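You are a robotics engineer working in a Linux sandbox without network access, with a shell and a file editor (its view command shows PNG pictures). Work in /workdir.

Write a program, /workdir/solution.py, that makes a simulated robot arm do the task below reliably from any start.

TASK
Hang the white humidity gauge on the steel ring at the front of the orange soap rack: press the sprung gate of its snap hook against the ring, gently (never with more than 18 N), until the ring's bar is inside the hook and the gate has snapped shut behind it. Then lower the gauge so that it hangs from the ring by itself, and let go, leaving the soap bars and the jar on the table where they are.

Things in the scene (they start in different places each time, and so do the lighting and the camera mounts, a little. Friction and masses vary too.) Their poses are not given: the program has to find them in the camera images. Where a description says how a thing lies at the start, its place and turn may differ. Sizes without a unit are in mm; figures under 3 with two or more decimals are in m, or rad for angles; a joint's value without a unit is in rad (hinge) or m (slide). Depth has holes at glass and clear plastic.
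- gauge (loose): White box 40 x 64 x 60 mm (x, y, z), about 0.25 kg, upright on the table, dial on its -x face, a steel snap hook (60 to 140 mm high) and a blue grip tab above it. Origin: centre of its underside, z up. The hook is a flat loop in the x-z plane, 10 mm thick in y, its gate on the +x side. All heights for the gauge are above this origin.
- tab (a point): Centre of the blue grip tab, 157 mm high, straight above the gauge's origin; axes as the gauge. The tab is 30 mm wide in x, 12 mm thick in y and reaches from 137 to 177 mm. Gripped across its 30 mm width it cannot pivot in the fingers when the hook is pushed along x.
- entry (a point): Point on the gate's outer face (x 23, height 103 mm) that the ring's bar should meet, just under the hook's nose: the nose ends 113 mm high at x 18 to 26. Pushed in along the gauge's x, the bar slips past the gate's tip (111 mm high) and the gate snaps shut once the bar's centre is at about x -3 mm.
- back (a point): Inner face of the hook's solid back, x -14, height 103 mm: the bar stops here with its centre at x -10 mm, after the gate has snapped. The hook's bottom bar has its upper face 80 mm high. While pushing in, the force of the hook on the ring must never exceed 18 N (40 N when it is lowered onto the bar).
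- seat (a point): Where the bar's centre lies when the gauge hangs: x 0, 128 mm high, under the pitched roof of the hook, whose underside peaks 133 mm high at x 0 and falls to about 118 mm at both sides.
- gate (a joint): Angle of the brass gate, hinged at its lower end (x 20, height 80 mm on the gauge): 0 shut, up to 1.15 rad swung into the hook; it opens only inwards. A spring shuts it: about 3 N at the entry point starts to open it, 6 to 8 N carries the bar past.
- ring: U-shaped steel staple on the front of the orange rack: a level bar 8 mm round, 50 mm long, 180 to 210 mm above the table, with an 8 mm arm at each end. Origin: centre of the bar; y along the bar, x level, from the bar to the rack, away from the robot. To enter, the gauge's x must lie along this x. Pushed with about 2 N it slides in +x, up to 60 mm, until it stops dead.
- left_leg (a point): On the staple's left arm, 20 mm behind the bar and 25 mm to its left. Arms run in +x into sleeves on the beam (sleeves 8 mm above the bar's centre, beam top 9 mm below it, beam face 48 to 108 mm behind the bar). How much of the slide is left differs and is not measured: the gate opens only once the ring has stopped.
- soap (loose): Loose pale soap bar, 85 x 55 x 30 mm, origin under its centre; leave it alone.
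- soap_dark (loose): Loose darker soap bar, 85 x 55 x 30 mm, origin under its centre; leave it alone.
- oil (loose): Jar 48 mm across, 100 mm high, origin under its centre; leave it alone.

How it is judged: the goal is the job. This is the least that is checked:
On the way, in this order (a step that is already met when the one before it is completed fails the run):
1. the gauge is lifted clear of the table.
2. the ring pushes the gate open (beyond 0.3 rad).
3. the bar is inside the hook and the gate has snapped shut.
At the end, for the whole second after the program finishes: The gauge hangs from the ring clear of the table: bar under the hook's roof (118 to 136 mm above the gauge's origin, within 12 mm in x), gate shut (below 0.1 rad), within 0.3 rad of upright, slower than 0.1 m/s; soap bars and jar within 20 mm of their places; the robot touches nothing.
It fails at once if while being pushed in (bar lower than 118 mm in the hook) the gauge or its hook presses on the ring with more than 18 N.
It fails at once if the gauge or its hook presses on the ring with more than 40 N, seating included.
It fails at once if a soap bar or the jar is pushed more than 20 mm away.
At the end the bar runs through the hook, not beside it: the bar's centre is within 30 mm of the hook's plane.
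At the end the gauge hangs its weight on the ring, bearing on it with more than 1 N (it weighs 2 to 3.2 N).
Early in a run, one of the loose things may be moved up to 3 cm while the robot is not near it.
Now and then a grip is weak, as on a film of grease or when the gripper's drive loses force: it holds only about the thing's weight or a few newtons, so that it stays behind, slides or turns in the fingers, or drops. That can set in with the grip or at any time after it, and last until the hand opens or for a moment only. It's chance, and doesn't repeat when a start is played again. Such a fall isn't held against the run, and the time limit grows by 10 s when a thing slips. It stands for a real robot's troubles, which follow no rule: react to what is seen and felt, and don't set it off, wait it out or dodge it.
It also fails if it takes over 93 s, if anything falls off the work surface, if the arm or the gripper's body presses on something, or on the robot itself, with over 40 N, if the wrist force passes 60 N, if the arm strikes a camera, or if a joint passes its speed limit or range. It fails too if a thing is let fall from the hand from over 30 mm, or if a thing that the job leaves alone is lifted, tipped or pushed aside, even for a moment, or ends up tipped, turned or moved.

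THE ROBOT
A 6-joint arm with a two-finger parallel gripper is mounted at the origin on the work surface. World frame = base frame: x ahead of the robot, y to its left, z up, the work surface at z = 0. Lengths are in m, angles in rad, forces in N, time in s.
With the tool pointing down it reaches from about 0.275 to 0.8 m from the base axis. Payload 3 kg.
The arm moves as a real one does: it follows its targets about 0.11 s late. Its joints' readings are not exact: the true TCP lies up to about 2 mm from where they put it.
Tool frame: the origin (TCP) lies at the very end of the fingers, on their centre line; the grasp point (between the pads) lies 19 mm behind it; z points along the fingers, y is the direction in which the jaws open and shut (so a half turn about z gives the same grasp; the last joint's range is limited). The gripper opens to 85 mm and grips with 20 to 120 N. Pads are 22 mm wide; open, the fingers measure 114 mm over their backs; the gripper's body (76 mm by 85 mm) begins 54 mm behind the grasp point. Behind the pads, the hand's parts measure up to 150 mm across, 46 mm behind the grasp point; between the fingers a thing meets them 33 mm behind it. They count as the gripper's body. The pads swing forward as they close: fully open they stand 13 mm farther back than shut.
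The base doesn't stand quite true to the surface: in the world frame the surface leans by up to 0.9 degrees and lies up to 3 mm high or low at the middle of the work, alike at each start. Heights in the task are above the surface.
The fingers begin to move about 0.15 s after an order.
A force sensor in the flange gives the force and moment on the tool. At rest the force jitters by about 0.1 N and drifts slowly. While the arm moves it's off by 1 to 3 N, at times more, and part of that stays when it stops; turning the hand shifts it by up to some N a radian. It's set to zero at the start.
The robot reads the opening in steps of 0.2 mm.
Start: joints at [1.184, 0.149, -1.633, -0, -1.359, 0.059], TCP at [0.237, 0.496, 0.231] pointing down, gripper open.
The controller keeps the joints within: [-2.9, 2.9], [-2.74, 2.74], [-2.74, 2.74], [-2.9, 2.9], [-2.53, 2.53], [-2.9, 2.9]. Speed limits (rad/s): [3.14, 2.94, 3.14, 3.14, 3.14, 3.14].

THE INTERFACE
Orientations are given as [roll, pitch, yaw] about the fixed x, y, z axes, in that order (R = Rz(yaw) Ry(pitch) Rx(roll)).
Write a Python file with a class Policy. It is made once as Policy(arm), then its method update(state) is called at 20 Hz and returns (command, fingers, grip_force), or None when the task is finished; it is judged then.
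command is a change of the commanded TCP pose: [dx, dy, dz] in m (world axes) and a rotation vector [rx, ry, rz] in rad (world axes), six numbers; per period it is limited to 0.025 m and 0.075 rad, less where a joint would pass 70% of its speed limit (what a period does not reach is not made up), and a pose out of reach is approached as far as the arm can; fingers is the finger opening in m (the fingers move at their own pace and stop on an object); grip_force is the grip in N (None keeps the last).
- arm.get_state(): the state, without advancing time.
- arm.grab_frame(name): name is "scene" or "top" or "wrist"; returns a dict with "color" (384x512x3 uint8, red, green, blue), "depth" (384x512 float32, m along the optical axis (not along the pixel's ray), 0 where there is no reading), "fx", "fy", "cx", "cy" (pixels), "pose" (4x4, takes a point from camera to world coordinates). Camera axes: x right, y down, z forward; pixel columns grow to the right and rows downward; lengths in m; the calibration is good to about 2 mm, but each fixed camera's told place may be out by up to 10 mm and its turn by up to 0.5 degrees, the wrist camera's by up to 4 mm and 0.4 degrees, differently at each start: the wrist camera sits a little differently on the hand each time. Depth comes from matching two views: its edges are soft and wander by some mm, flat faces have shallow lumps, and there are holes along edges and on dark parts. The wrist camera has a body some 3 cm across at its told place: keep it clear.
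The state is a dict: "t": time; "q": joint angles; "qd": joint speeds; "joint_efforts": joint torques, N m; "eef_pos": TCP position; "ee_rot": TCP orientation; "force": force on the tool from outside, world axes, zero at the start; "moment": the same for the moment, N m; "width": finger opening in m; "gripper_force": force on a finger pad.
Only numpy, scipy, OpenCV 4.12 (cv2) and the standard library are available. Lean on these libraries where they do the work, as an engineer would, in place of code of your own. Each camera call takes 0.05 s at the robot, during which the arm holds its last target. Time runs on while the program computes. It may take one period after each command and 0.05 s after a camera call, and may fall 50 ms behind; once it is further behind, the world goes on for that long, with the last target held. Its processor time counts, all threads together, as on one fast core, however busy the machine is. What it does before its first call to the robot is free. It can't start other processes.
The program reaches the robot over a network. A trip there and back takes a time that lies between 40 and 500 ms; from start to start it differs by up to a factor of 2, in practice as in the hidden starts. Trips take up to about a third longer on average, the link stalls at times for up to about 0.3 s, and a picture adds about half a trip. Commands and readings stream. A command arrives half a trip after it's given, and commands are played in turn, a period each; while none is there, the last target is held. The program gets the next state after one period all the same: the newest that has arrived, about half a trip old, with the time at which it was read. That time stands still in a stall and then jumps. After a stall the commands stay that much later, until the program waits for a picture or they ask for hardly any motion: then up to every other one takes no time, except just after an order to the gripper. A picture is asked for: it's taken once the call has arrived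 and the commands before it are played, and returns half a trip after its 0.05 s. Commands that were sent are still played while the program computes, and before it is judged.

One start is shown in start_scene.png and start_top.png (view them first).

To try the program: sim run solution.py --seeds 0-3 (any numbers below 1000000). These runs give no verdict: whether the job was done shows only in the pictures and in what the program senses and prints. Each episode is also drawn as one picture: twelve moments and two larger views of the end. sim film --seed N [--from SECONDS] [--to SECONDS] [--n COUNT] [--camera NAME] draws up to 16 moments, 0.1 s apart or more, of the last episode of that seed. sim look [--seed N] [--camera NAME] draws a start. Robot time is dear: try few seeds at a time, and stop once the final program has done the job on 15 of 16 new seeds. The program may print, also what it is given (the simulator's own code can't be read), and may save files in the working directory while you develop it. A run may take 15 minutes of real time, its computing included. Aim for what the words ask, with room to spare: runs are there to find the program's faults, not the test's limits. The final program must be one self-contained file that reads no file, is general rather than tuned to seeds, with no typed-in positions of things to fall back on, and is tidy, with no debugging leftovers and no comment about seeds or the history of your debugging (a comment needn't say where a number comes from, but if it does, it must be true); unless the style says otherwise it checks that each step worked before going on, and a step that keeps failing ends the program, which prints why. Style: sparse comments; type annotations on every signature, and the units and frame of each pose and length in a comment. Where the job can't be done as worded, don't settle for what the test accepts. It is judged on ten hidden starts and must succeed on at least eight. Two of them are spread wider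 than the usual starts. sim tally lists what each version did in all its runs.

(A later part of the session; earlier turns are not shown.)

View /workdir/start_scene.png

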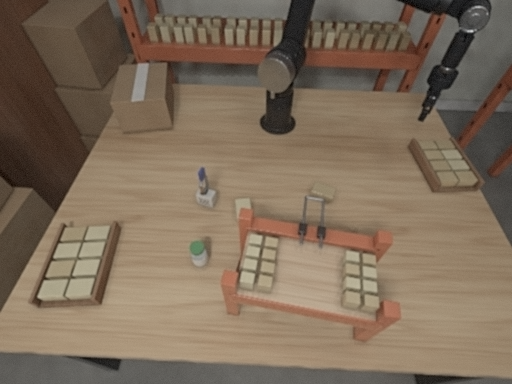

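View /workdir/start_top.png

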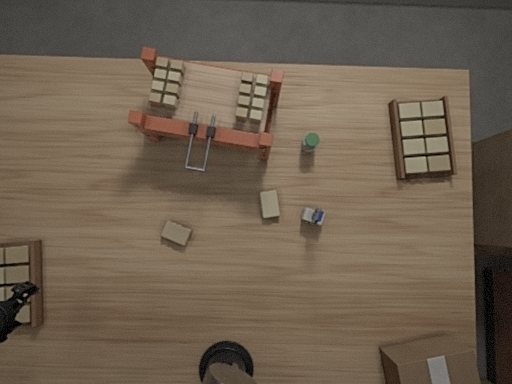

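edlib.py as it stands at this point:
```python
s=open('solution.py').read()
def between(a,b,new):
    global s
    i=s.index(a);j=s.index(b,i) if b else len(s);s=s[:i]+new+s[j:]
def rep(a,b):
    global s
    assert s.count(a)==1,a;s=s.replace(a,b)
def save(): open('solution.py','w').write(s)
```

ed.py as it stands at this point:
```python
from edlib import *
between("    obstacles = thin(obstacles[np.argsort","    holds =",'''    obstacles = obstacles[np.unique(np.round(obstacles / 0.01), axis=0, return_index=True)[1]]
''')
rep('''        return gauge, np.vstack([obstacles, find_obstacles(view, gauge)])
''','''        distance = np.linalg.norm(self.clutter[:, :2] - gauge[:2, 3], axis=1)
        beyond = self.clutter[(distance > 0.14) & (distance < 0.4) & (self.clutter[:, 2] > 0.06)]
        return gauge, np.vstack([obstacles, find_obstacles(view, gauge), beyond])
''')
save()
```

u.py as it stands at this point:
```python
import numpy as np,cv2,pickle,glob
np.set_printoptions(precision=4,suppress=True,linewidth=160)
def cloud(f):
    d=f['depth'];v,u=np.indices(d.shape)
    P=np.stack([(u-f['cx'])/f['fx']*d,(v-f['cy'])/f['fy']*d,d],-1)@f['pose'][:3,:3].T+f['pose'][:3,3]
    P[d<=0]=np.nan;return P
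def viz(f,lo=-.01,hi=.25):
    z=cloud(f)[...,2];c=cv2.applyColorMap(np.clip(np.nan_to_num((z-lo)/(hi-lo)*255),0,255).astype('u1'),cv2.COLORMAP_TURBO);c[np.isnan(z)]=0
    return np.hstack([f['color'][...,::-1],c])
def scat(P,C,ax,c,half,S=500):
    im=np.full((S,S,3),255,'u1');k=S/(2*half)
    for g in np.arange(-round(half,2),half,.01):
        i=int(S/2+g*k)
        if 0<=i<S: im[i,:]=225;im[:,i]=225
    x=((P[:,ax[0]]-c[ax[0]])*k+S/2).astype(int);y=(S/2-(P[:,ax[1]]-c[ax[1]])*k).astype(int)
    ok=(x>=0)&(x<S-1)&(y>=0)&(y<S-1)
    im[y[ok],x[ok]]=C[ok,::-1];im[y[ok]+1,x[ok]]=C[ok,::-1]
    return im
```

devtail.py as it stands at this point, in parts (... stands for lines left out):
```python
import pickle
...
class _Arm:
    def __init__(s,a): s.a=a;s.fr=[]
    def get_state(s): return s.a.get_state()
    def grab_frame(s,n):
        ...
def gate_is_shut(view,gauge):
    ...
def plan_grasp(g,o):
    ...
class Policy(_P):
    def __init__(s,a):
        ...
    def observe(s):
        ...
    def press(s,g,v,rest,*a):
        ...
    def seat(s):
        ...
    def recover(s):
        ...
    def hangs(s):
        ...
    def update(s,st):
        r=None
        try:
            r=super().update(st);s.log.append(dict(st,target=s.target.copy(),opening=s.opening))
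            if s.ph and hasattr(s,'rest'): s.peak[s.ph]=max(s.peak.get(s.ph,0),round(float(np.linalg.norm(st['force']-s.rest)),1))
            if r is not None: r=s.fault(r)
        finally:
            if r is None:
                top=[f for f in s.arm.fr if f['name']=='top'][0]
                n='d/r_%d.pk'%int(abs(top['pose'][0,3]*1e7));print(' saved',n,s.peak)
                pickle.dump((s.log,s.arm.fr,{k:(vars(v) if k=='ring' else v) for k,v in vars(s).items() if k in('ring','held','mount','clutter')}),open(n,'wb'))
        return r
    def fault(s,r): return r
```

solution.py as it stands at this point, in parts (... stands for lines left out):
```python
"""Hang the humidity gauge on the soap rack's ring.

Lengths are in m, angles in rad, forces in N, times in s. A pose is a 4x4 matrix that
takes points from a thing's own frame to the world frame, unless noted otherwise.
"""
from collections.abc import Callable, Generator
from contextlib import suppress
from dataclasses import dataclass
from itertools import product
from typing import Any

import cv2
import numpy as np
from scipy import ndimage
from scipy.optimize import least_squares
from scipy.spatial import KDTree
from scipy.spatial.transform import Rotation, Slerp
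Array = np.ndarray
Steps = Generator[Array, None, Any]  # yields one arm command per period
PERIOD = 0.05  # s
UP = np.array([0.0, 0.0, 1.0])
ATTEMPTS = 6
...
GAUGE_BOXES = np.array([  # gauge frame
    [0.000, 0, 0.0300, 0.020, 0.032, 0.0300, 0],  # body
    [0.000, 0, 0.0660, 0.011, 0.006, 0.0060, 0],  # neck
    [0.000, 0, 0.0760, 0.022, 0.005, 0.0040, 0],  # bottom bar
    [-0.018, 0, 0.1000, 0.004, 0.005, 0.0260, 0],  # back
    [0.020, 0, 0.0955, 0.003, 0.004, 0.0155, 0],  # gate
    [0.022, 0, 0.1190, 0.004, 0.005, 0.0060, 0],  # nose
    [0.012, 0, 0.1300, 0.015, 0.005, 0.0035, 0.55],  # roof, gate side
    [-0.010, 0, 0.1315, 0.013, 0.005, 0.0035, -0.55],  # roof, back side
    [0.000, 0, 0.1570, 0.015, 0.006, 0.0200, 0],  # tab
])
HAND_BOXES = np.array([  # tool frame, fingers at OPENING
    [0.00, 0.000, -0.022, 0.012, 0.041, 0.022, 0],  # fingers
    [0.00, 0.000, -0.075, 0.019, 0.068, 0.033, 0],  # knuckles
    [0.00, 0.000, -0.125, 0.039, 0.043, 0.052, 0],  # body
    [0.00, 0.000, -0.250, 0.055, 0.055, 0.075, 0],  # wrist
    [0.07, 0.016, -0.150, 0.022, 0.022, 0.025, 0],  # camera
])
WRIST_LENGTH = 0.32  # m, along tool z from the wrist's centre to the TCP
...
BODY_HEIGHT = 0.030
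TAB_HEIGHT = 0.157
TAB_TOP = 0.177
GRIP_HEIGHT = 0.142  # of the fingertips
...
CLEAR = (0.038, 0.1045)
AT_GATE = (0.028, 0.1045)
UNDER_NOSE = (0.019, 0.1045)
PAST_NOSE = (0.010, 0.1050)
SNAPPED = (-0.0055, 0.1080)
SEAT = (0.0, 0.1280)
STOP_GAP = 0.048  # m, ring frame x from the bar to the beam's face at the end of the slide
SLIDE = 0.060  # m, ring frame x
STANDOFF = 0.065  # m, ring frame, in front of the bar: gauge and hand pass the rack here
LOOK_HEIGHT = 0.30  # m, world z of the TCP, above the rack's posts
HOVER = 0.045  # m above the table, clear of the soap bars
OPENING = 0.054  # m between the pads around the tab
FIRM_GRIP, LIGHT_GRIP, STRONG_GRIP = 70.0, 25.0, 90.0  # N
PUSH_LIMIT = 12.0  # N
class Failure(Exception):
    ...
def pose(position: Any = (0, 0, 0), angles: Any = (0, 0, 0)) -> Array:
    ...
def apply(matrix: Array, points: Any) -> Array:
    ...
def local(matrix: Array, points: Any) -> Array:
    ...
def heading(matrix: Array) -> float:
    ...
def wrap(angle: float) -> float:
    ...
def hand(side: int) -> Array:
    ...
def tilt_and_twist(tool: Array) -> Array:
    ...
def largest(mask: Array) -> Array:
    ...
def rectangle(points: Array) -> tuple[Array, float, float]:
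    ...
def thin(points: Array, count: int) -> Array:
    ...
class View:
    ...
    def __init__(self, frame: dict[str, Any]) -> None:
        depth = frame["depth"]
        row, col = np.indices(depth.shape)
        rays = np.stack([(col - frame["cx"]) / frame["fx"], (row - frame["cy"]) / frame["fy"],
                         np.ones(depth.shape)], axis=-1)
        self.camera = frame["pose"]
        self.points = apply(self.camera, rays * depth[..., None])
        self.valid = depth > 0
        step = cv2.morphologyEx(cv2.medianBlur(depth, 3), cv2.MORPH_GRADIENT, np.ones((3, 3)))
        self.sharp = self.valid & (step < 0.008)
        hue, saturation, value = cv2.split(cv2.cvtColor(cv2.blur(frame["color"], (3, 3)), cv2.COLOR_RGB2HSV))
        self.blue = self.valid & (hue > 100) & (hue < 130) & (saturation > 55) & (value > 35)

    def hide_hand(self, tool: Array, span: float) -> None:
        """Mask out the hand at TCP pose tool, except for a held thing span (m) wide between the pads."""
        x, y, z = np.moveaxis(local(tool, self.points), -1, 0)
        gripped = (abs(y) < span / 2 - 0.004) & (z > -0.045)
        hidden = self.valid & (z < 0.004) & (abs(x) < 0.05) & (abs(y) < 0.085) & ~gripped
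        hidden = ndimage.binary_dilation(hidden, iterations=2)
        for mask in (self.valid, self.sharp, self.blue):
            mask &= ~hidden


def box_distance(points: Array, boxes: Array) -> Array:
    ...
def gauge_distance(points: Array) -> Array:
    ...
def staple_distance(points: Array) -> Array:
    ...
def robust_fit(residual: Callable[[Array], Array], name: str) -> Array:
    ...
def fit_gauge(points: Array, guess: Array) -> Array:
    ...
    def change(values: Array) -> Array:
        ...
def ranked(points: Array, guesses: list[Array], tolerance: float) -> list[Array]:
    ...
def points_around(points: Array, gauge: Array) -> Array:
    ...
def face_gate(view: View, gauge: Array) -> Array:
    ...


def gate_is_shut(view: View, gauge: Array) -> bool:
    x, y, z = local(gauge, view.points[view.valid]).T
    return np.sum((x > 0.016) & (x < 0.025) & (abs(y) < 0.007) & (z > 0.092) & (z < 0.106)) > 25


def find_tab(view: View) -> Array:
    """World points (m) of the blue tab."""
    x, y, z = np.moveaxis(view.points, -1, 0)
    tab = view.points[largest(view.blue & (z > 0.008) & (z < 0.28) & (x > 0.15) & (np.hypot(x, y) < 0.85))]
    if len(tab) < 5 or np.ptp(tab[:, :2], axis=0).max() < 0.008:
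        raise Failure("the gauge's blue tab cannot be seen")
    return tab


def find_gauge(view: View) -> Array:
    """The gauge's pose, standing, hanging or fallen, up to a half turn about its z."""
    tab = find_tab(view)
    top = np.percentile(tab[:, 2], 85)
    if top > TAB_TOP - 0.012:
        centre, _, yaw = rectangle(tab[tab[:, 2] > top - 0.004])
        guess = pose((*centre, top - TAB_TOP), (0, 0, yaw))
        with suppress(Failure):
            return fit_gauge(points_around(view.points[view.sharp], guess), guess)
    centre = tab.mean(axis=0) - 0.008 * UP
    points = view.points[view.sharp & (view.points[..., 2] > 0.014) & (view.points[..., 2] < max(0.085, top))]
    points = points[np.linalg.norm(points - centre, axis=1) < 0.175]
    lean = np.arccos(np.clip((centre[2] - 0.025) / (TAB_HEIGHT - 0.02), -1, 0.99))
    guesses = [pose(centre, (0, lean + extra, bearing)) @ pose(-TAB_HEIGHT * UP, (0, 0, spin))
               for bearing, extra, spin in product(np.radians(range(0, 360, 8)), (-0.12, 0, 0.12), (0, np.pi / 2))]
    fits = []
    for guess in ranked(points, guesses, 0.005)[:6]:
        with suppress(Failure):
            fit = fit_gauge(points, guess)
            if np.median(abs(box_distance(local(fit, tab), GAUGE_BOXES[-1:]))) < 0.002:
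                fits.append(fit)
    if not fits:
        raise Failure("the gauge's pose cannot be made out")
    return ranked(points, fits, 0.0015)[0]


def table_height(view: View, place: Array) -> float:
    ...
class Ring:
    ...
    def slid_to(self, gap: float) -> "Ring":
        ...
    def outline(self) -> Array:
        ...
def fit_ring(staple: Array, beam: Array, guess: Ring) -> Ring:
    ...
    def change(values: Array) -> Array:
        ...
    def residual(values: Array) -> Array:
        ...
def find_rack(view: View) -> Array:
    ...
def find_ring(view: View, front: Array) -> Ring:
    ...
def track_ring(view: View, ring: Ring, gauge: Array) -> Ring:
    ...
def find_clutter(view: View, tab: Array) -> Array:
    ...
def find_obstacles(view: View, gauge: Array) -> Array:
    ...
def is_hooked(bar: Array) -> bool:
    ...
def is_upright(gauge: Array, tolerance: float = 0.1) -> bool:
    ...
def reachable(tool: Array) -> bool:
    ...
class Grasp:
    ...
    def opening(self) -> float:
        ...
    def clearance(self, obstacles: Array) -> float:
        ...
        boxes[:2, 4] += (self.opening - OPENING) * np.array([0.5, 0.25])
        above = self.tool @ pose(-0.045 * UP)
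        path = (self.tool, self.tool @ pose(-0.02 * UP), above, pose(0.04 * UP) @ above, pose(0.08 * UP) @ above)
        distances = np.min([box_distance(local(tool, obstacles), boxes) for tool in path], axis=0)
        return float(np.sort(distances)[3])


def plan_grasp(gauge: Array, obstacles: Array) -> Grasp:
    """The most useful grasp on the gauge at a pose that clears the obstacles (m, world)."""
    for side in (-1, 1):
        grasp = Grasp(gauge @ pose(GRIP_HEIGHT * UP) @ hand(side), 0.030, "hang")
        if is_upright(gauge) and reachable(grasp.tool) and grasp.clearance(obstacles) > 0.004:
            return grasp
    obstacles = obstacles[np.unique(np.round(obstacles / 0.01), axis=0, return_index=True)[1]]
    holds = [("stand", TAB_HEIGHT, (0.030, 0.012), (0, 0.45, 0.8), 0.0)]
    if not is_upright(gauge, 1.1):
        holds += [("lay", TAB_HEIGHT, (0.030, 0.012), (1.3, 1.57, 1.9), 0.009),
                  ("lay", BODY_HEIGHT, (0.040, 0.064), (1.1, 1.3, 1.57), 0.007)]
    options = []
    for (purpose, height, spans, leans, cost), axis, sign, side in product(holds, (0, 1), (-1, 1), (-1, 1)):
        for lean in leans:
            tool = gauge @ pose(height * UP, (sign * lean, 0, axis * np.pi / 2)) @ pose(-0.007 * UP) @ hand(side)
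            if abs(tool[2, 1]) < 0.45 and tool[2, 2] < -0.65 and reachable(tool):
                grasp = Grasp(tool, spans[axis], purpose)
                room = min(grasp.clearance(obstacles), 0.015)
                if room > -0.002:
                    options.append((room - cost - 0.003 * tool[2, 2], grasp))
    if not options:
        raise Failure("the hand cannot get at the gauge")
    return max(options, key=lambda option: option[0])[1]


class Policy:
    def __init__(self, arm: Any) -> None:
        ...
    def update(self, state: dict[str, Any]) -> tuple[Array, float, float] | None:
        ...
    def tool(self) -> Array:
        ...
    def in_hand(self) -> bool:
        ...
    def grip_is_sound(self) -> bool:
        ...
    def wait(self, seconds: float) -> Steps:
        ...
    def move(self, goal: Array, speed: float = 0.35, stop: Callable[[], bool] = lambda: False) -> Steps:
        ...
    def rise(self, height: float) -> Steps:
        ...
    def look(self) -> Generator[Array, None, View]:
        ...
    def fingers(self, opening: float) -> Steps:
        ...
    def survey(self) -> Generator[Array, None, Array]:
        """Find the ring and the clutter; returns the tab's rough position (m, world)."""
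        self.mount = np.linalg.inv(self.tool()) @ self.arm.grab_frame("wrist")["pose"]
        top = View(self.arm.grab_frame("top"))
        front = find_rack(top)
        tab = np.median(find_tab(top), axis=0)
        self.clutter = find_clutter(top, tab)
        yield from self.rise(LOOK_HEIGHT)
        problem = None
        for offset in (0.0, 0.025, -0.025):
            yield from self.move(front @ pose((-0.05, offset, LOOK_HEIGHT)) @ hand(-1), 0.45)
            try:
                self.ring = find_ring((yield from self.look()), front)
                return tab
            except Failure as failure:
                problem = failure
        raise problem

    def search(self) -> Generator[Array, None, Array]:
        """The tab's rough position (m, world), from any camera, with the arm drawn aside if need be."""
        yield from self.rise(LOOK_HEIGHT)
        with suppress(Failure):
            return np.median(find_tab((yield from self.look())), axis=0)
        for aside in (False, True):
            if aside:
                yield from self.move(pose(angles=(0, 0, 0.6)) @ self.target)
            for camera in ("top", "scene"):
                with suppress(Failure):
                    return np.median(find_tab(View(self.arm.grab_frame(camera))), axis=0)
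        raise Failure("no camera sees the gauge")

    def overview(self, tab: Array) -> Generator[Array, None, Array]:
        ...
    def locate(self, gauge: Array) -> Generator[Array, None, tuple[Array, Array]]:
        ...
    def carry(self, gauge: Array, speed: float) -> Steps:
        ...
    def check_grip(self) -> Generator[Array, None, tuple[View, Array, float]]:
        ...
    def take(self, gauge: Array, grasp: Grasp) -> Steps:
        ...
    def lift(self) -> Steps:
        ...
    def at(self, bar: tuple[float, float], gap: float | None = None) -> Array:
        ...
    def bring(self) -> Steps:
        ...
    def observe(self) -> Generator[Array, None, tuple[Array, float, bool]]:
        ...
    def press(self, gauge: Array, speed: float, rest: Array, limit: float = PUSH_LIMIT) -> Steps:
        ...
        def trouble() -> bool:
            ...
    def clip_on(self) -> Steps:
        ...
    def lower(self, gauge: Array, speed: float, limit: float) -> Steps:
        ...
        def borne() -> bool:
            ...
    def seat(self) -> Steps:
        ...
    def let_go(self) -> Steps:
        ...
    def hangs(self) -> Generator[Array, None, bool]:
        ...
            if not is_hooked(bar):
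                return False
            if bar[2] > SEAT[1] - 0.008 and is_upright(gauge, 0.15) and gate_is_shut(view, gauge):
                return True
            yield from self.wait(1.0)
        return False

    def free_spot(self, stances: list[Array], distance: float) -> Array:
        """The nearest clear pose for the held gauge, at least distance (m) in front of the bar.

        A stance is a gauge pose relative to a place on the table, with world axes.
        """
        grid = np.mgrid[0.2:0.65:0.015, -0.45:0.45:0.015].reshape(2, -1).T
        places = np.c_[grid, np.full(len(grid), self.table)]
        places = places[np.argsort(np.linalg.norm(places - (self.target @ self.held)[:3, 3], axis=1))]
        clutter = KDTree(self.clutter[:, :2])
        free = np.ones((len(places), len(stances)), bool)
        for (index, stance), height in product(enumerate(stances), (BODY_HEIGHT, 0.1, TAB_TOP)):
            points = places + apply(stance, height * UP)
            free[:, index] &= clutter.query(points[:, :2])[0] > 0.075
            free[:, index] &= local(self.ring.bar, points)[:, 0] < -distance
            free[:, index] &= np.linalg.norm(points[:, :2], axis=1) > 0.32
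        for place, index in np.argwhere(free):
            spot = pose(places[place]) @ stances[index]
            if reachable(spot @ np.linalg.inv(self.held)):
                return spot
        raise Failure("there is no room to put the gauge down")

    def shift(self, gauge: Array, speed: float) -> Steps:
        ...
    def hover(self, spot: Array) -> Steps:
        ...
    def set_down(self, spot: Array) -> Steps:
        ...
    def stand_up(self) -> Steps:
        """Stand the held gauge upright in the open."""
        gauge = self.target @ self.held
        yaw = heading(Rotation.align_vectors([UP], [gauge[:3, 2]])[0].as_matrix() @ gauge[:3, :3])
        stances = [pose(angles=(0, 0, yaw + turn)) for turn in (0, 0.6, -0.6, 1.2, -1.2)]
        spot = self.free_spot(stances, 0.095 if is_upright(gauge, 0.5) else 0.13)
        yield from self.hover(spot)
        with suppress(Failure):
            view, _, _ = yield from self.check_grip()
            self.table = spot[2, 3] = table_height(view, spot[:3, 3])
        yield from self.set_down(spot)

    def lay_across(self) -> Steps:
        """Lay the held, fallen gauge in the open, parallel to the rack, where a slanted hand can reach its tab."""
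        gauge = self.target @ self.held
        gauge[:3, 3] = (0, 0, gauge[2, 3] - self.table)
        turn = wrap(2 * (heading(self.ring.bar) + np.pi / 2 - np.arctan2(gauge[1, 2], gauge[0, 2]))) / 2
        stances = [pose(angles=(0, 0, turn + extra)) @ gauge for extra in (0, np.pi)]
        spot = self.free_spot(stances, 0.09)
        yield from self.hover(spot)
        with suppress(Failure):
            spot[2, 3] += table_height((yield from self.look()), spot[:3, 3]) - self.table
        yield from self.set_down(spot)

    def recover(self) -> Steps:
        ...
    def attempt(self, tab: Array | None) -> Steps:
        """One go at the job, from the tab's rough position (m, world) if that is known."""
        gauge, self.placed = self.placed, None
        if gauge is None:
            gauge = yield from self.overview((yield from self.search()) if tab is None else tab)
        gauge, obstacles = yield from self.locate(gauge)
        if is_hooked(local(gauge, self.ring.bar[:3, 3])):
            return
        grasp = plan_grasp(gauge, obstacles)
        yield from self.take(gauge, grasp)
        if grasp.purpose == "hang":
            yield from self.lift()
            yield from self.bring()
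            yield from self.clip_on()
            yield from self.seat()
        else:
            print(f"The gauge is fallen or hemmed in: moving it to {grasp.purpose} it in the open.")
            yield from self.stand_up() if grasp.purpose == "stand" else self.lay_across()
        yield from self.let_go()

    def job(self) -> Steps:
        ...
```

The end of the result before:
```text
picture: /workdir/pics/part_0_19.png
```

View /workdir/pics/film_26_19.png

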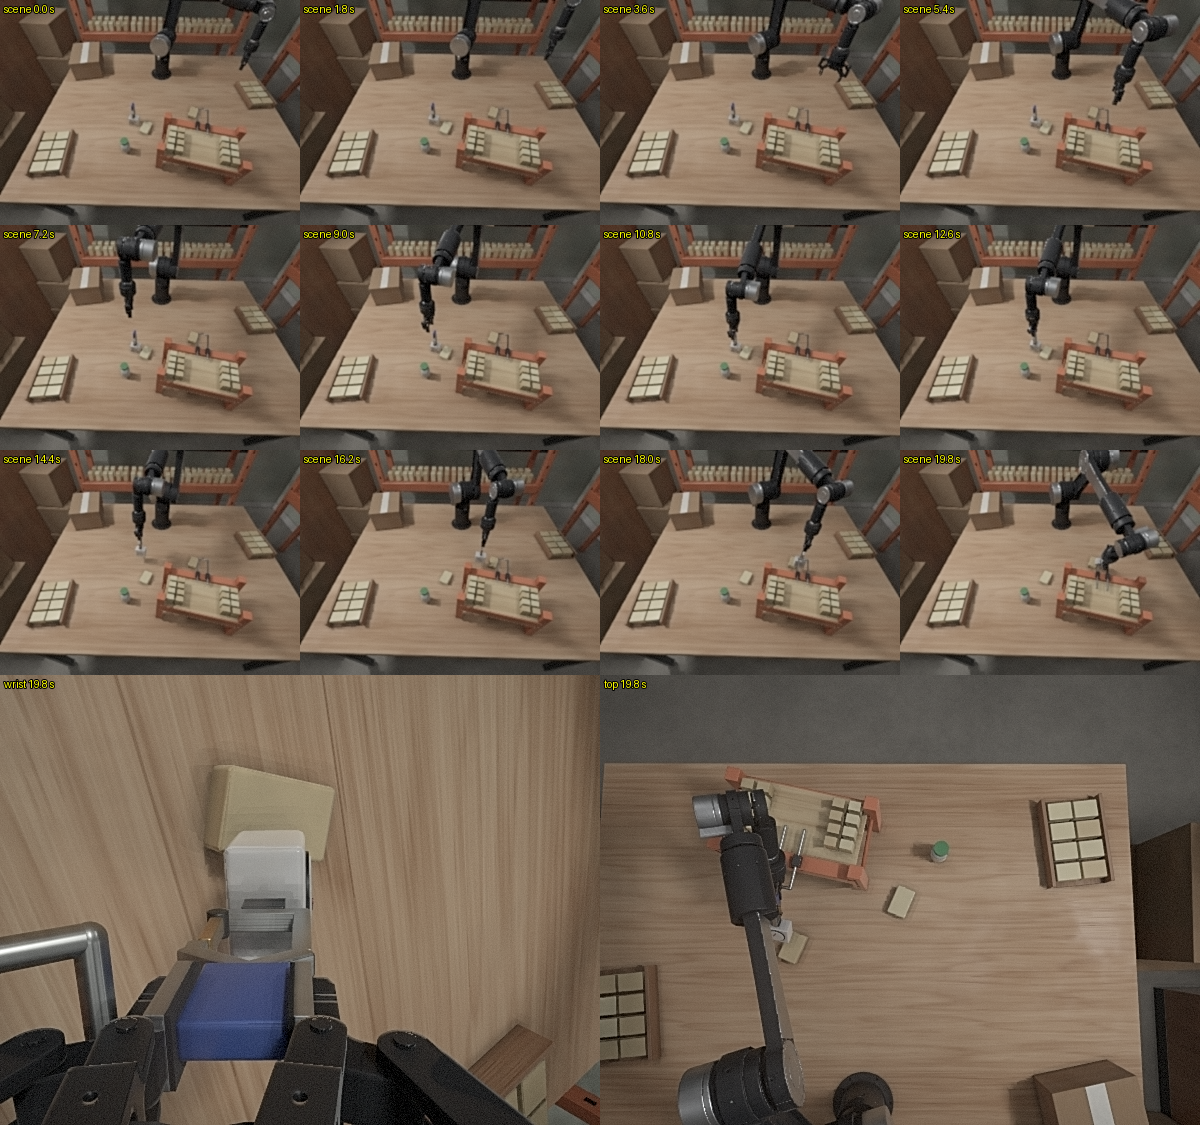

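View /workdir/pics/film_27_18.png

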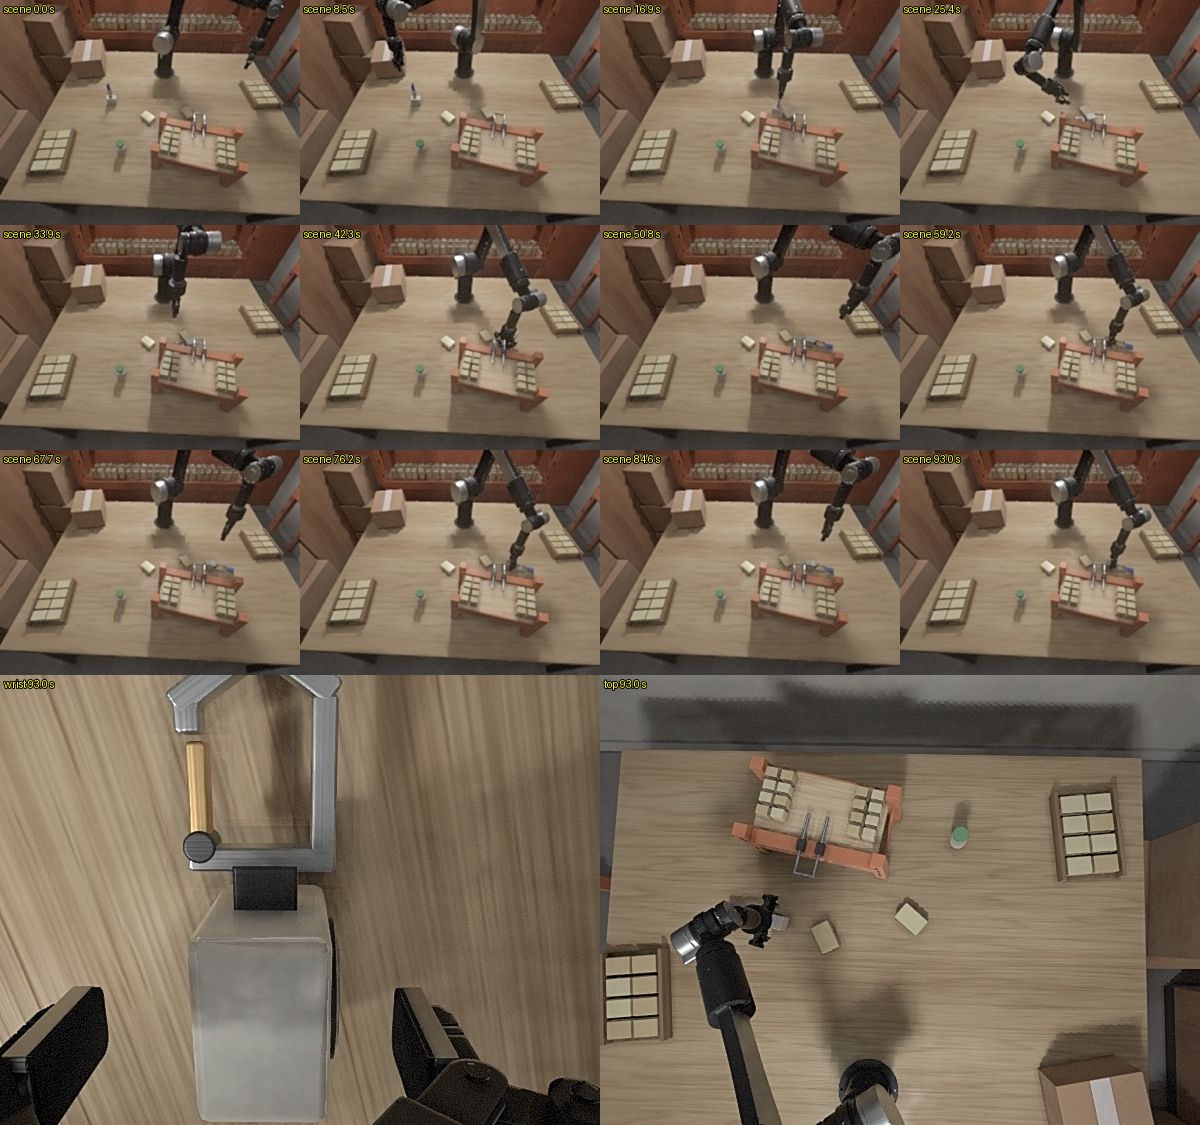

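```bash
cd /workdir; cat > ed.py <<'E'
from edlib import *
between("def plan_grasp","class Policy",'''def slanted_grasps(gauge: Array, purpose: str, height: float, leans: tuple[float, ...]) -> list[Grasp]:
    """Reachable grasps at a height (m, gauge frame), the hand leaning (rad) off the gauge's z."""
    spans = (0.030, 0.012) if height == TAB_HEIGHT else (0.040, 0.064)
    grasps = []
    for axis, lean, sign, side in product((0, 1), leans, (-1, 1), (-1, 1)):
        tool = gauge @ pose(height * UP, (sign * lean, 0, axis * np.pi / 2)) @ pose(-0.007 * UP) @ hand(side)
        if abs(tool[2, 1]) < 0.45 and tool[2, 2] < -0.65 and reachable(tool):
            grasps.append(Grasp(tool, spans[axis], purpose))
    return grasps


def plan_grasp(gauge: Array, obstacles: Array) -> Grasp:
    """The most useful grasp on the gauge at a pose that clears the obstacles (m, world)."""
    for side in (-1, 1):
        grasp = Grasp(gauge @ pose(GRIP_HEIGHT * UP) @ hand(side), 0.030, "hang")
        if is_upright(gauge) and reachable(grasp.tool) and grasp.clearance(obstacles) > 0.004:
            return grasp
    obstacles = obstacles[np.unique(np.round(obstacles / 0.01), axis=0, return_index=True)[1]]

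    def merit(grasp: Grasp) -> float:
        return min(grasp.clearance(obstacles), 0.015) - 0.003 * grasp.tool[2, 2] - 0.008 * (grasp.purpose == "lay")

    grasps = slanted_grasps(gauge, "stand", TAB_HEIGHT, (0, 0.45, 0.8))
    if not is_upright(gauge, 1.1):
        grasps += slanted_grasps(gauge, "lay", BODY_HEIGHT, (1.1, 1.3, 1.57))
        grasps += slanted_grasps(gauge, "lay", TAB_HEIGHT, (1.3, 1.57, 1.9))
    best = max(grasps, key=merit, default=None)
    if best is None or best.clearance(obstacles) < -0.002:
        raise Failure("the hand cannot get at the gauge")
    return best


''')
between("    def free_spot","        grid = np.mgrid",'''    def free_spots(self, stance: Array, turns: Array, distance: float) -> Iterator[Array]:
        """Clear poses for the held gauge, handiest first, at least distance (m) in front of the bar.

        stance is the gauge's pose relative to a place on the table; it may be given any of the yaw turns (rad).
        """
        stances = [pose(angles=(0, 0, turn)) @ stance for turn in turns]
''')
between("        places = places[np.argsort","    def shift",'''        clutter = KDTree(self.clutter[:, :2])
        way = np.linalg.norm(places - (self.target @ self.held)[:3, 3], axis=1)
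        cost = way[:, None] + 0.12 * abs(turns)
        for (index, turned), height in product(enumerate(stances), (BODY_HEIGHT, 0.1, TAB_TOP)):
            points = places + apply(turned, height * UP)
            free = (clutter.query(points[:, :2])[0] > 0.075) & (local(self.ring.bar, points)[:, 0] < -distance)
            cost[~free | (np.linalg.norm(points[:, :2], axis=1) < 0.31), index] = np.inf
        for place, index in zip(*np.unravel_index(np.argsort(cost, axis=None)[:600], cost.shape)):
            spot = pose(places[place]) @ stances[index]
            if np.isfinite(cost[place, index]) and reachable(spot @ np.linalg.inv(self.held)):
                yield spot
        raise Failure("there is no room to put the gauge down")

''')
rep("0.65:0.015, -0.45:0.45:0.015","0.65:0.02, -0.45:0.45:0.02")
rep("Callable, Generator","Callable, Generator, Iterator")
between("        stances = [pose(angles=(0, 0, yaw + turn))","        yield from self.hover",'''        distance = 0.095 if is_upright(gauge, 0.5) else 0.13
        spot = next(self.free_spots(pose(angles=(0, 0, yaw)), np.linspace(-1.2, 1.2, 5), distance))
''')
between('        """Lay the held','        yield from self.hover','''        """Lay the held, fallen gauge in the open, where a slanted hand can take its tab."""
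        def can_be_stood_up(spot: Array) -> bool:
            return any(grasp.clearance(tall) > 0.025 for grasp in slanted_grasps(spot, "stand", TAB_HEIGHT, (0.8,)))

        tall = np.vstack([thin(self.clutter[self.clutter[:, 2] > 0.06], 500), self.ring.outline()])
        stance = self.target @ self.held
        stance[:3, 3] = (0, 0, stance[2, 3] - self.table)
        spot = next(filter(can_be_stood_up, self.free_spots(stance, np.linspace(-2, 2, 9), 0.1)))
''')
s_=None
import edlib
edlib.s=edlib.s.replace("lay_across","lay_out")
save()
E
python3 ed.py
sed -i "s/            if r is None:/            if r is None or (st['t']>91 and not hasattr(s,'sv')):\n                s.sv=1/" devtail.py
(cat solution.py devtail.py fault2.py; echo "X=-.1;ANG=(.8,0,.3)") > dev2.py; sim run dev2.py --seeds 18;(cat solution.py devtail.py fault2.py; echo "X=-.06;ANG=(0,-.65,0)") > dev1.py;  sim run dev1.py --seeds 20
```

```text
seed 18: ran (85.16 s, 2.62 s of it while the program computed)
  peaks (forces smoothed over 0.04 s; joint_speed as a share of its limit): {'wrist_N': 16.25, 'joint_speed': 0.35}
  printed:
     gauge [ 0.365 -0.336  0.007] z [0.014 0.007 1.   ] x [ 0.999 -0.036 -0.014] grasp [-0.007  0.014 -1.607] 0.03 hang 0.216
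    At 22 s: FAULT.
     gauge [0.502 0.191 0.032] z [ 0.185 -0.983  0.007] x [ 0.983  0.185 -0.007] grasp [-0.007  0.006 -1.385] 0.03 lay 0.014
    The gauge is fallen or hemmed in: moving it to lay it in the open.
    At 35 s: there is no room to put the gauge down.
     gauge [0.501 0.191 0.032] z [ 0.197 -0.98   0.007] x [ 0.98   0.197 -0.004] grasp [-0.007  0.003 -1.372] 0.03 lay 0.014
    The gauge is fallen or hemmed in: moving it to lay it in the open.
    At 46 s: there is no room to put the gauge down.
     gauge [0.501 0.191 0.032] z [ 0.203 -0.979  0.006] x [ 0.979  0.203 -0.007] grasp [-0.007  0.006 -1.366] 0.03 lay 0.013
    The gauge is fallen or hemmed in: moving it to lay it in the open.
    At 57 s: there is no room to put the gauge down.
     gauge [0.5   0.191 0.032] z [ 0.189 -0.982  0.006] x [ 0.982  0.189 -0.003] grasp [-0.006  0.002 -1.381] 0.03 lay 0.016
    The gauge is fallen or hemmed in: moving it to lay it in the open.
    At 69 s: there is no room to put the gauge down.
     gauge [0.501 0.191 0.032] z [ 0.196 -0.981  0.008] x [ 0.981  0.196 -0.005] grasp [-0.008  0.004 -1.374] 0.03 lay 0.015
    The gauge is fallen or hemmed in: moving it to lay it in the open.
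    At 81 s: there is no room to put the gauge down.
    Giving up: the gauge is not on the ring after 6 attempts; last problem: there is no room to put the gauge down.
     saved d/r_4494356.pk {}
seed 18 drawn, picture: /workdir/pics/film_28_18.png
1 run
seed 20: ran (2.07 s)
  peaks (forces smoothed over 0.04 s; joint_speed as a share of its limit): {'wrist_N': 0.02, 'joint_speed': 0.0}
  printed:
    Giving up: the gauge's blue tab cannot be seen.
     saved d/r_4602145.pk {}
1 run
```

```bash
cd /workdir; cat > off3.py <<'E'
from u import *
import solution as S
T=[]
for n in sorted(glob.glob('d/r_*')):
  log,fr,v=pickle.load(open(n,'rb'));f=fr[1];V=S.View(f)
  c=cv2.blur(f['color'],(3,3)).astype(float);e=c[...,2]-c[...,0];P=cloud(f)
  roi=np.zeros(e.shape,bool);roi[120:300,190:440]=1
  vv,uu=np.unravel_index(np.argmax(e*roi),e.shape);h=cv2.cvtColor(cv2.blur(f['color'],(3,3)),cv2.COLOR_RGB2HSV)
  b=V.blue[vv-9:vv+9,uu-9:uu+9];z=P[vv-9:vv+9,uu-9:uu+9,2][b]
  print(n,h[vv,uu],e[vv,uu],b.sum(),V.blue.sum(),np.round(np.percentile(z,[10,50,90]),3) if len(z) else '')
  T.append(cv2.resize(viz({**f})[:,:512][vv-20:vv+20,uu-20:uu+20],(200,200),interpolation=0))
  T.append(cv2.resize(viz({**f})[:,512:][vv-20:vv+20,uu-20:uu+20],(200,200),interpolation=0))
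while len(T)%8:T.append(T[0]*0)
cv2.imwrite('m.png',np.vstack([np.hstack(T[i:i+8]) for i in range(0,len(T),8)]))
E
python3 off3.py
```

View /workdir/m.png

```text
d/r_4212778.pk [114 104  98] 40.0 30 30 [0.159 0.174 0.177]
d/r_4255887.pk [113  89 120] 42.0 33 33 [0.15  0.167 0.173]
d/r_4274767.pk [113  88 104] 36.0 21 21 [0.149 0.166 0.172]
d/r_4325294.pk [113  92 105] 38.0 22 22 [0.151 0.165 0.172]
d/r_4356724.pk [114  81 117] 37.0 19 19 [0.168 0.176 0.181]
d/r_4373358.pk [117  74 121] 35.0 17 17 [0.158 0.169 0.175]
d/r_4375533.pk [114 100  97] 38.0 26 26 [0.147 0.163 0.17 ]
d/r_4405906.pk [115  97  97] 37.0 28 28 [0.164 0.178 0.182]
d/r_4406091.pk [117  78  92] 28.0 15 15 [0.17  0.178 0.182]
d/r_4451010.pk [114  84 115] 38.0 26 26 [0.156 0.17  0.175]
d/r_4494356.pk [112 119 120] 56.0 50 50 [0.125 0.16  0.17 ]
d/r_4531556.pk [114  86  83] 28.0 21 21 [0.161 0.173 0.184]
d/r_4582296.pk [114  93 104] 38.0 30 30 [0.162 0.173 0.178]
d/r_4595239.pk [114  86  83] 28.0 21 21 [0.151 0.176 0.183]
d/r_4602145.pk [123  50 108] 19.0 0 0 
d/r_4619619.pk [115  73 105] 30.0 11 11 [0.158 0.169 0.176]
d/r_4629875.pk [120  62 103] 25.0 11 11 [0.181 0.182 0.183]
d/r_4633142.pk [116  74 107] 31.0 22 22 [0.171 0.178 0.181]
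d/r_4648510.pk [114  80 102] 32.0 17 17 [0.16  0.173 0.176]
```

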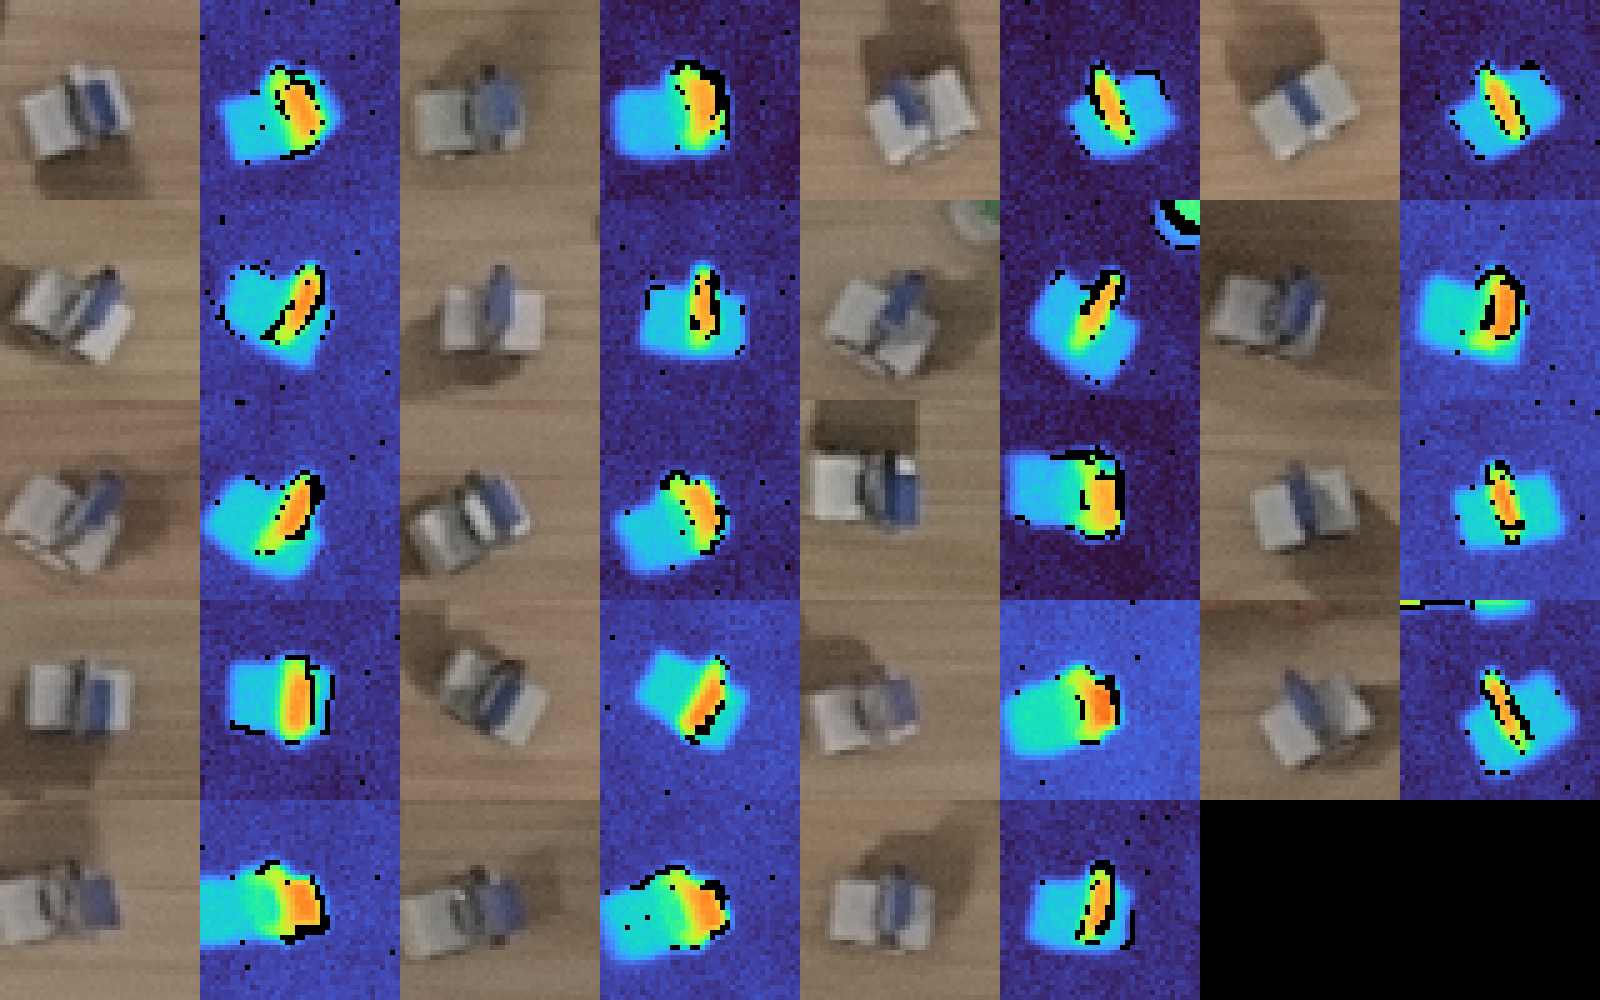

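```bash
cd /workdir; cat > off3.py <<'E'
from u import *
import solution as S
for n in sorted(glob.glob('d/r_*'))+sorted(glob.glob('d/s_*')):
  D=pickle.load(open(n,'rb'));fr=D[1][1:] if 'r_' in n else [dict(D[1]['scene'],name='scene')];o=[]
  for f in fr:
    V=S.View(f);r,g,b=np.moveaxis(cv2.blur(f['color'].astype('f4'),(3,3) if f['name']!='wrist' else (3,3)),-1,0);e=(2*b-r-g)/(2*b+r+g+120)
    x,y,z=np.moveaxis(V.points,-1,0);ok=V.valid&(z>.008)&(z<.28)&(x>.15)&(np.hypot(x,y)<.85)
    e=np.where(ok,e,-1);i=np.unravel_index(e.argmax(),e.shape);far=np.linalg.norm(V.points-V.points[i],axis=-1)>.06
    near=~far&(abs(z-z[i])<.003)
    o.append('%s %.2f/%.2f'%(f['name'][0],e[i],e[far].max())+(' (%.2f z%.2f)'%(np.median(e[near]),z[i]) if len(o)in(0,2,3) else ''))
  print(n[4:11],' '.join(o[:10]))
E
python3 off3.py
```

```text
4212778 t 0.16/0.03 (0.15 z0.18) w 0.01/0.01 w 0.23/0.04 (0.21 z0.18) w 0.23/0.09 (0.20 z0.18) w 0.24/0.01 w 0.23/0.00 w 0.23/0.00 w 0.23/0.16 w 0.23/0.05 w 0.24/0.05
4255887 t 0.14/0.07 (0.12 z0.17) w 0.02/-0.00 w 0.21/0.07 (0.20 z0.18) w 0.18/0.01 (0.15 z0.18) w 0.24/0.00 w 0.25/0.00 w 0.25/0.02 w 0.25/0.03 w 0.23/0.05
4274767 t 0.14/0.05 (0.11 z0.17) w 0.01/0.00 w 0.20/0.05 (0.18 z0.17) w 0.21/0.03 (0.19 z0.17) w 0.20/0.00 w 0.21/0.01 w 0.21/0.05 w 0.20/0.03 w 0.20/0.01 w 0.21/0.01
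4325294 t 0.14/0.05 (0.13 z0.17) w 0.01/0.01 w 0.24/0.02 (0.22 z0.18) w 0.24/0.06 (0.23 z0.18) w 0.23/0.02 w 0.26/-0.00 w 0.25/0.01 w 0.26/0.02 w 0.26/0.02 w 0.24/0.08
4356724 t 0.13/0.05 (0.11 z0.18) w 0.01/-0.00 w 0.21/0.08 (0.20 z0.18) w 0.21/0.06 (0.19 z0.18) w 0.22/0.07 w 0.25/0.05 w 0.20/0.01 w 0.20/0.04 w 0.20/0.04 w 0.21/0.11
4373358 t 0.12/0.06 (0.10 z0.18) w -0.00/-0.00 w 0.20/0.02 (0.19 z0.18) w 0.22/0.04 (0.20 z0.18) w 0.23/0.06 w 0.23/0.03 w 0.23/0.14 w 0.21/0.10 w 0.21/0.04 w 0.21/0.06
4375533 t 0.16/0.05 (0.15 z0.17) w 0.01/-0.00 w 0.21/0.01 (0.19 z0.18) w 0.22/0.03 (0.20 z0.18) w 0.24/0.01 w 0.23/0.01 w 0.23/0.01 w 0.24/0.04 w 0.23/0.03 w 0.23/0.06
4405906 t 0.16/0.07 (0.12 z0.18) w 0.02/0.02 w 0.19/0.07 (0.18 z0.18) w 0.20/0.05 (0.17 z0.18) w 0.21/0.03 w 0.21/0.01 w 0.21/0.02 w 0.22/0.05 w 0.22/0.05
4406091 t 0.12/0.03 (0.10 z0.18) w -0.01/-0.01 w 0.15/0.01 (0.13 z0.18) w 0.16/0.01 (0.15 z0.18) w 0.19/-0.00 w 0.17/0.02 w 0.17/0.04 w 0.18/0.03 w 0.18/0.01 w 0.14/-0.01
4451010 t 0.14/0.03 (0.12 z0.17) w 0.01/0.01 w 0.23/0.04 (0.21 z0.18) w 0.23/0.10 (0.22 z0.18) w 0.24/0.01 w 0.23/0.03 w 0.24/0.01 w 0.24/0.08 w 0.24/0.02 w 0.20/0.13
4494356 t 0.19/0.06 (0.14 z0.17) w 0.01/-0.00 w 0.25/0.02 (0.23 z0.18) w 0.25/0.10 (0.24 z0.18) w 0.25/0.01 w 0.26/0.01 w 0.26/0.01 w 0.01/-0.00 t 0.24/-0.00 w 0.25/0.01
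4531556 t 0.13/0.05 (0.10 z0.17) w 0.01/-0.00 w 0.18/0.06 (0.16 z0.18) w 0.20/0.03 (0.18 z0.18) w 0.21/-0.00 w 0.22/0.01 w 0.21/0.01 w 0.21/0.01 w 0.21/0.02 w 0.20/0.04
4582296 t 0.14/0.05 (0.11 z0.18) w -0.00/-0.00 w 0.18/0.04 (0.17 z0.18) w 0.18/0.01 (0.14 z0.18) w 0.20/-0.00 w 0.23/0.02 w 0.23/0.03 w 0.24/0.10 w 0.23/0.01 w 0.21/0.11
4595239 t 0.12/0.05 (0.07 z0.18) w 0.01/0.00 w 0.22/0.05 (0.20 z0.18) w 0.22/0.02 (0.20 z0.18) w 0.23/0.01 w 0.21/0.01 w 0.21/0.01 w 0.21/0.01 w 0.21/0.02 w 0.21/0.02
4602145 t 0.08/-0.01 (0.06 z0.19)
4619619 t 0.11/0.06 (0.06 z0.16) w 0.01/-0.00 w 0.18/0.02 (0.17 z0.18) w 0.18/0.03 (0.14 z0.18) w 0.20/0.01 w 0.20/0.02 w 0.20/0.01 w 0.20/0.01 w 0.20/0.01 w 0.18/0.08
4629875 t 0.10/0.03 (0.09 z0.18) w 0.01/0.00 w 0.21/-0.00 (0.19 z0.18) w 0.21/0.06 (0.19 z0.18) w 0.22/0.02 w 0.22/0.01 w 0.22/0.01 w 0.21/0.01 w 0.21/0.01 w 0.22/0.03
4633142 t 0.12/0.04 (0.11 z0.18) w 0.02/0.00 w 0.22/0.06 (0.20 z0.18) w 0.20/0.04 (0.15 z0.18) w 0.22/0.02 w 0.21/0.02 w 0.22/0.02 w 0.22/0.01 w 0.20/0.01 w 0.20/0.01
4648510 t 0.12/0.06 (0.11 z0.17) w 0.00/0.00 w 0.21/0.01 (0.20 z0.18) w 0.20/0.01 (0.18 z0.18) w 0.22/0.01 w 0.23/0.01 w 0.21/0.06 w 0.21/0.03 w 0.20/0.03 w 0.23/0.00
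4255887 s 0.10/0.01 (0.09 z0.17)
4405906 s 0.12/-0.00 (0.10 z0.17)
```

```bash
cd /workdir; cat > ed.py <<'E'
from edlib import *
between("        hue, saturation","\n    def hide_hand",'''        red, green, blue = cv2.split(cv2.blur(frame["color"].astype(np.float32), (3, 3)))
        self.blueness = (2 * blue - red - green) / (2 * blue + red + green + 120)
''')
rep("""        for mask in (self.valid, self.sharp, self.blue):
            mask &= ~hidden
""","""        self.valid &= ~hidden
        self.sharp &= ~hidden
""")
between("def find_tab","    top = np.percentile(tab",'''def find_tab(view: View, least: float = 0.09, where: Array | bool = True) -> Array:
    """World points (m) of the tab: the bluest patch within reach, if it has the least blueness."""
    x, y, z = np.moveaxis(view.points, -1, 0)
    within = view.valid & where & (z > 0.008) & (z < 0.28) & (x > 0.15) & (np.hypot(x, y) < 0.85)
    blueness = np.where(within, view.blueness, -1)
    if blueness.max() < least:
        raise Failure("the gauge's blue tab cannot be seen")
    labels, _ = ndimage.label(blueness > 0.45 * blueness.max(), np.ones((3, 3)))
    peak = np.unravel_index(blueness.argmax(), blueness.shape)
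    tab = view.points[labels == labels[peak]]
    return tab[np.linalg.norm(tab - np.median(tab, axis=0), axis=1) < 0.04]


def find_standing_tab(view: View) -> Array:
    """Rough position (m, world) of the tab in a far picture, where its shape says more than its colour."""
    z = view.points[..., 2]
    labels, _ = ndimage.label(ndimage.binary_closing(view.valid & (z > 0.125)))
    slim = (np.bincount(labels.ravel())[labels] < 300) & (z > 0.14) & (z < 0.205)
    with suppress(Failure):
        return np.median(find_tab(view, 0.02, slim), axis=0)
    return np.median(find_tab(view, 0.05), axis=0)


def find_gauge(view: View) -> Array:
    """The gauge's pose, standing, hanging or fallen, up to a half turn about its z."""
    tab = find_tab(view)
''')
rep("        centre, _, yaw = rectangle(tab[tab[:, 2] > top - 0.004])\n","""        cap = view.points[view.sharp & (abs(view.points[..., 2] - top) < 0.003)]
        cap = cap[KDTree(thin(tab, 200)).query(cap)[0] < 0.006]
        centre, _, yaw = rectangle(np.vstack([cap, tab[tab[:, 2] >= top]]))
""")
rep("tab = np.median(find_tab(top), axis=0)","tab = find_standing_tab(top)")
rep("find_tab(View(self.arm.grab_frame(camera))), axis=0)","find_tab(View(self.arm.grab_frame(camera)), 0.075), axis=0)")
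save()
E
python3 ed.py; cat > off4.py <<'E'
from u import *
import solution as S,time
for n in sorted(glob.glob('d/r_*')):
  log,fr,v=pickle.load(open(n,'rb'));t=S.find_standing_tab(S.View(fr[1]));o=[]
  for f in fr[3:5]:
    V=S.View(f);V.hide_hand(V.camera@np.linalg.inv(v['mount']),0);g=S.find_gauge(V);o+=[(g[:2,3]-t[:2]),round(S.heading(g),2)]
  print(n,t,o)
log,fr,v=pickle.load(open('d/r_4494356.pk','rb'))
class A:
    def get_state(s):return log[0]
P=S.Policy(A());P.ring=S.Ring(**v['ring']);P.clutter=v['clutter'];P.held=v['held'];P.target=[l for l in log if l['opening']==0][-1]['target']
print(P.target@P.held,P.ring)
st=P.target@P.held;st[:2,3]=0
tall=np.vstack([S.thin(P.clutter[P.clutter[:,2]>.06],500),P.ring.outline()])
try:
  for i,sp in enumerate(P.free_spots(st,np.linspace(-2,2,9),.1)):
    if i%12==0: print(i,sp[:2,3],sp[:2,2],[round(g.clearance(tall),3) for g in S.slanted_grasps(sp,'stand',S.TAB_HEIGHT,(.8,))])
except S.Failure: print('end',i)
c=P.clutter;cv2.imwrite('m.png',scat(c,np.c_[c[:,2]*900,c[:,:2]*0].astype('u1'),(0,1),[.5,0,0],.6,800))
E
python3 off4.py
```

```text
d/r_4212778.pk [ 0.4788 -0.2388  0.1703] [array([-0.0133, -0.0048]), 0.33, array([-0.0141, -0.0055]), 0.35]
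d/r_4255887.pk [ 0.4923 -0.2802  0.1656] [array([ 0.0297, -0.025 ]), 0.06, array([ 0.0296, -0.0253]), 0.06]
d/r_4274767.pk [ 0.4861 -0.0003  0.1652] [array([ 0.0214, -0.0085]), 0.43, array([ 0.0216, -0.0103]), 0.44]
d/r_4325294.pk [ 0.4621 -0.082   0.1625] [array([-0.0041,  0.0287]), 0.54, array([-0.0041,  0.0268]), 0.54]
d/r_4356724.pk [ 0.4874 -0.2875  0.1742] [array([-0.0016, -0.0094]), -0.55, array([-0.0007, -0.0105]), -0.55]
d/r_4373358.pk [ 0.5405 -0.1441  0.1694] [array([0.0219, 0.0111]), -0.07, array([0.0238, 0.01  ]), -0.06]
d/r_4375533.pk [ 0.5774 -0.1988  0.1635] [array([-0.0256,  0.0078]), -0.53, array([-0.0261,  0.0077]), -0.56]
d/r_4405906.pk [ 0.5092 -0.2705  0.1778] [array([0.0023, 0.0095]), -0.27, array([0.0031, 0.0093]), -0.28]
d/r_4406091.pk [ 0.5425 -0.3045  0.1744] [array([ 0.0084, -0.0021]), -0.58, array([ 0.0072, -0.0011]), -0.58]
d/r_4451010.pk [ 0.5625 -0.2622  0.1668] [array([-0.0127,  0.0003]), 0.47, array([-0.0129, -0.0002]), 0.46]
d/r_4494356.pk [ 0.3669 -0.3597  0.1632] [array([-0.0013,  0.0249]), -0.03, array([-0.002 ,  0.0241]), -0.04]
d/r_4531556.pk [ 0.4909 -0.0704  0.1694] [array([ 0.0179, -0.0035]), 0.3, array([ 0.0175, -0.0034]), 0.27]
d/r_4582296.pk [ 0.4125 -0.2075  0.1727] [array([ 0.0213, -0.0154]), -0.07, array([ 0.0225, -0.0151]), -0.04]
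d/r_4595239.pk [ 0.416  -0.1602  0.1759] [array([0.0146, 0.0057]), -0.49, array([0.0148, 0.0048]), -0.48]
d/r_4602145.pk [ 0.512  -0.3266  0.1855] []
d/r_4619619.pk [ 0.5685 -0.0027  0.1675] [array([-0.0182, -0.0376]), 0.47, array([-0.0174, -0.0378]), 0.49]
d/r_4629875.pk [ 0.4624 -0.4504  0.1764] [array([ 0.0209, -0.0019]), 0.24, array([ 0.023 , -0.0027]), 0.21]
d/r_4633142.pk [ 0.5077 -0.3529  0.1721] [array([ 0.0093, -0.032 ]), 0.26, array([ 0.0098, -0.0324]), 0.27]
d/r_4648510.pk [ 0.5154 -0.1971  0.171 ] [array([ 0.0077, -0.0215]), -0.09, array([ 0.0071, -0.0223]), -0.09]
[[ 0.9808  0.0027  0.1952  0.5012]
 [ 0.1952 -0.0004 -0.9808  0.1899]
 [-0.0025  1.     -0.0009  0.0329]
 [ 0.      0.      0.      1.    ]] Ring(bar=array([[ 0.9786,  0.2057,  0.0103, -0.5491],
       [-0.2057,  0.9786, -0.0021,  0.4014],
       [-0.0105, -0.    ,  0.9999,  0.2035],
       [ 0.    ,  0.    ,  0.    ,  1.    ]]), gap=np.float64(1.219832925366764))
Traceback (most recent call last):
  File "/workdir/off4.py", line 16, in <module>
    for i,sp in enumerate(P.free_spots(st,np.linspace(-2,2,9),.1)):
                ~~~~~~~~~^^^^^^^^^^^^^^^^^^^^^^^^^^^^^^^^^^^^^^^^^
  File "/workdir/solution.py", line 765, in free_spots
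    raise Failure("there is no room to put the gauge down")
solution.Failure: there is no room to put the gauge down

During handling of the above exception, another exception occurred:

Traceback (most recent call last):
  File "/workdir/off4.py", line 18, in <module>
    except S.Failure: print('end',i)
                                  ^
NameError: name 'i' is not defined. Did you mean: 'id'?
```

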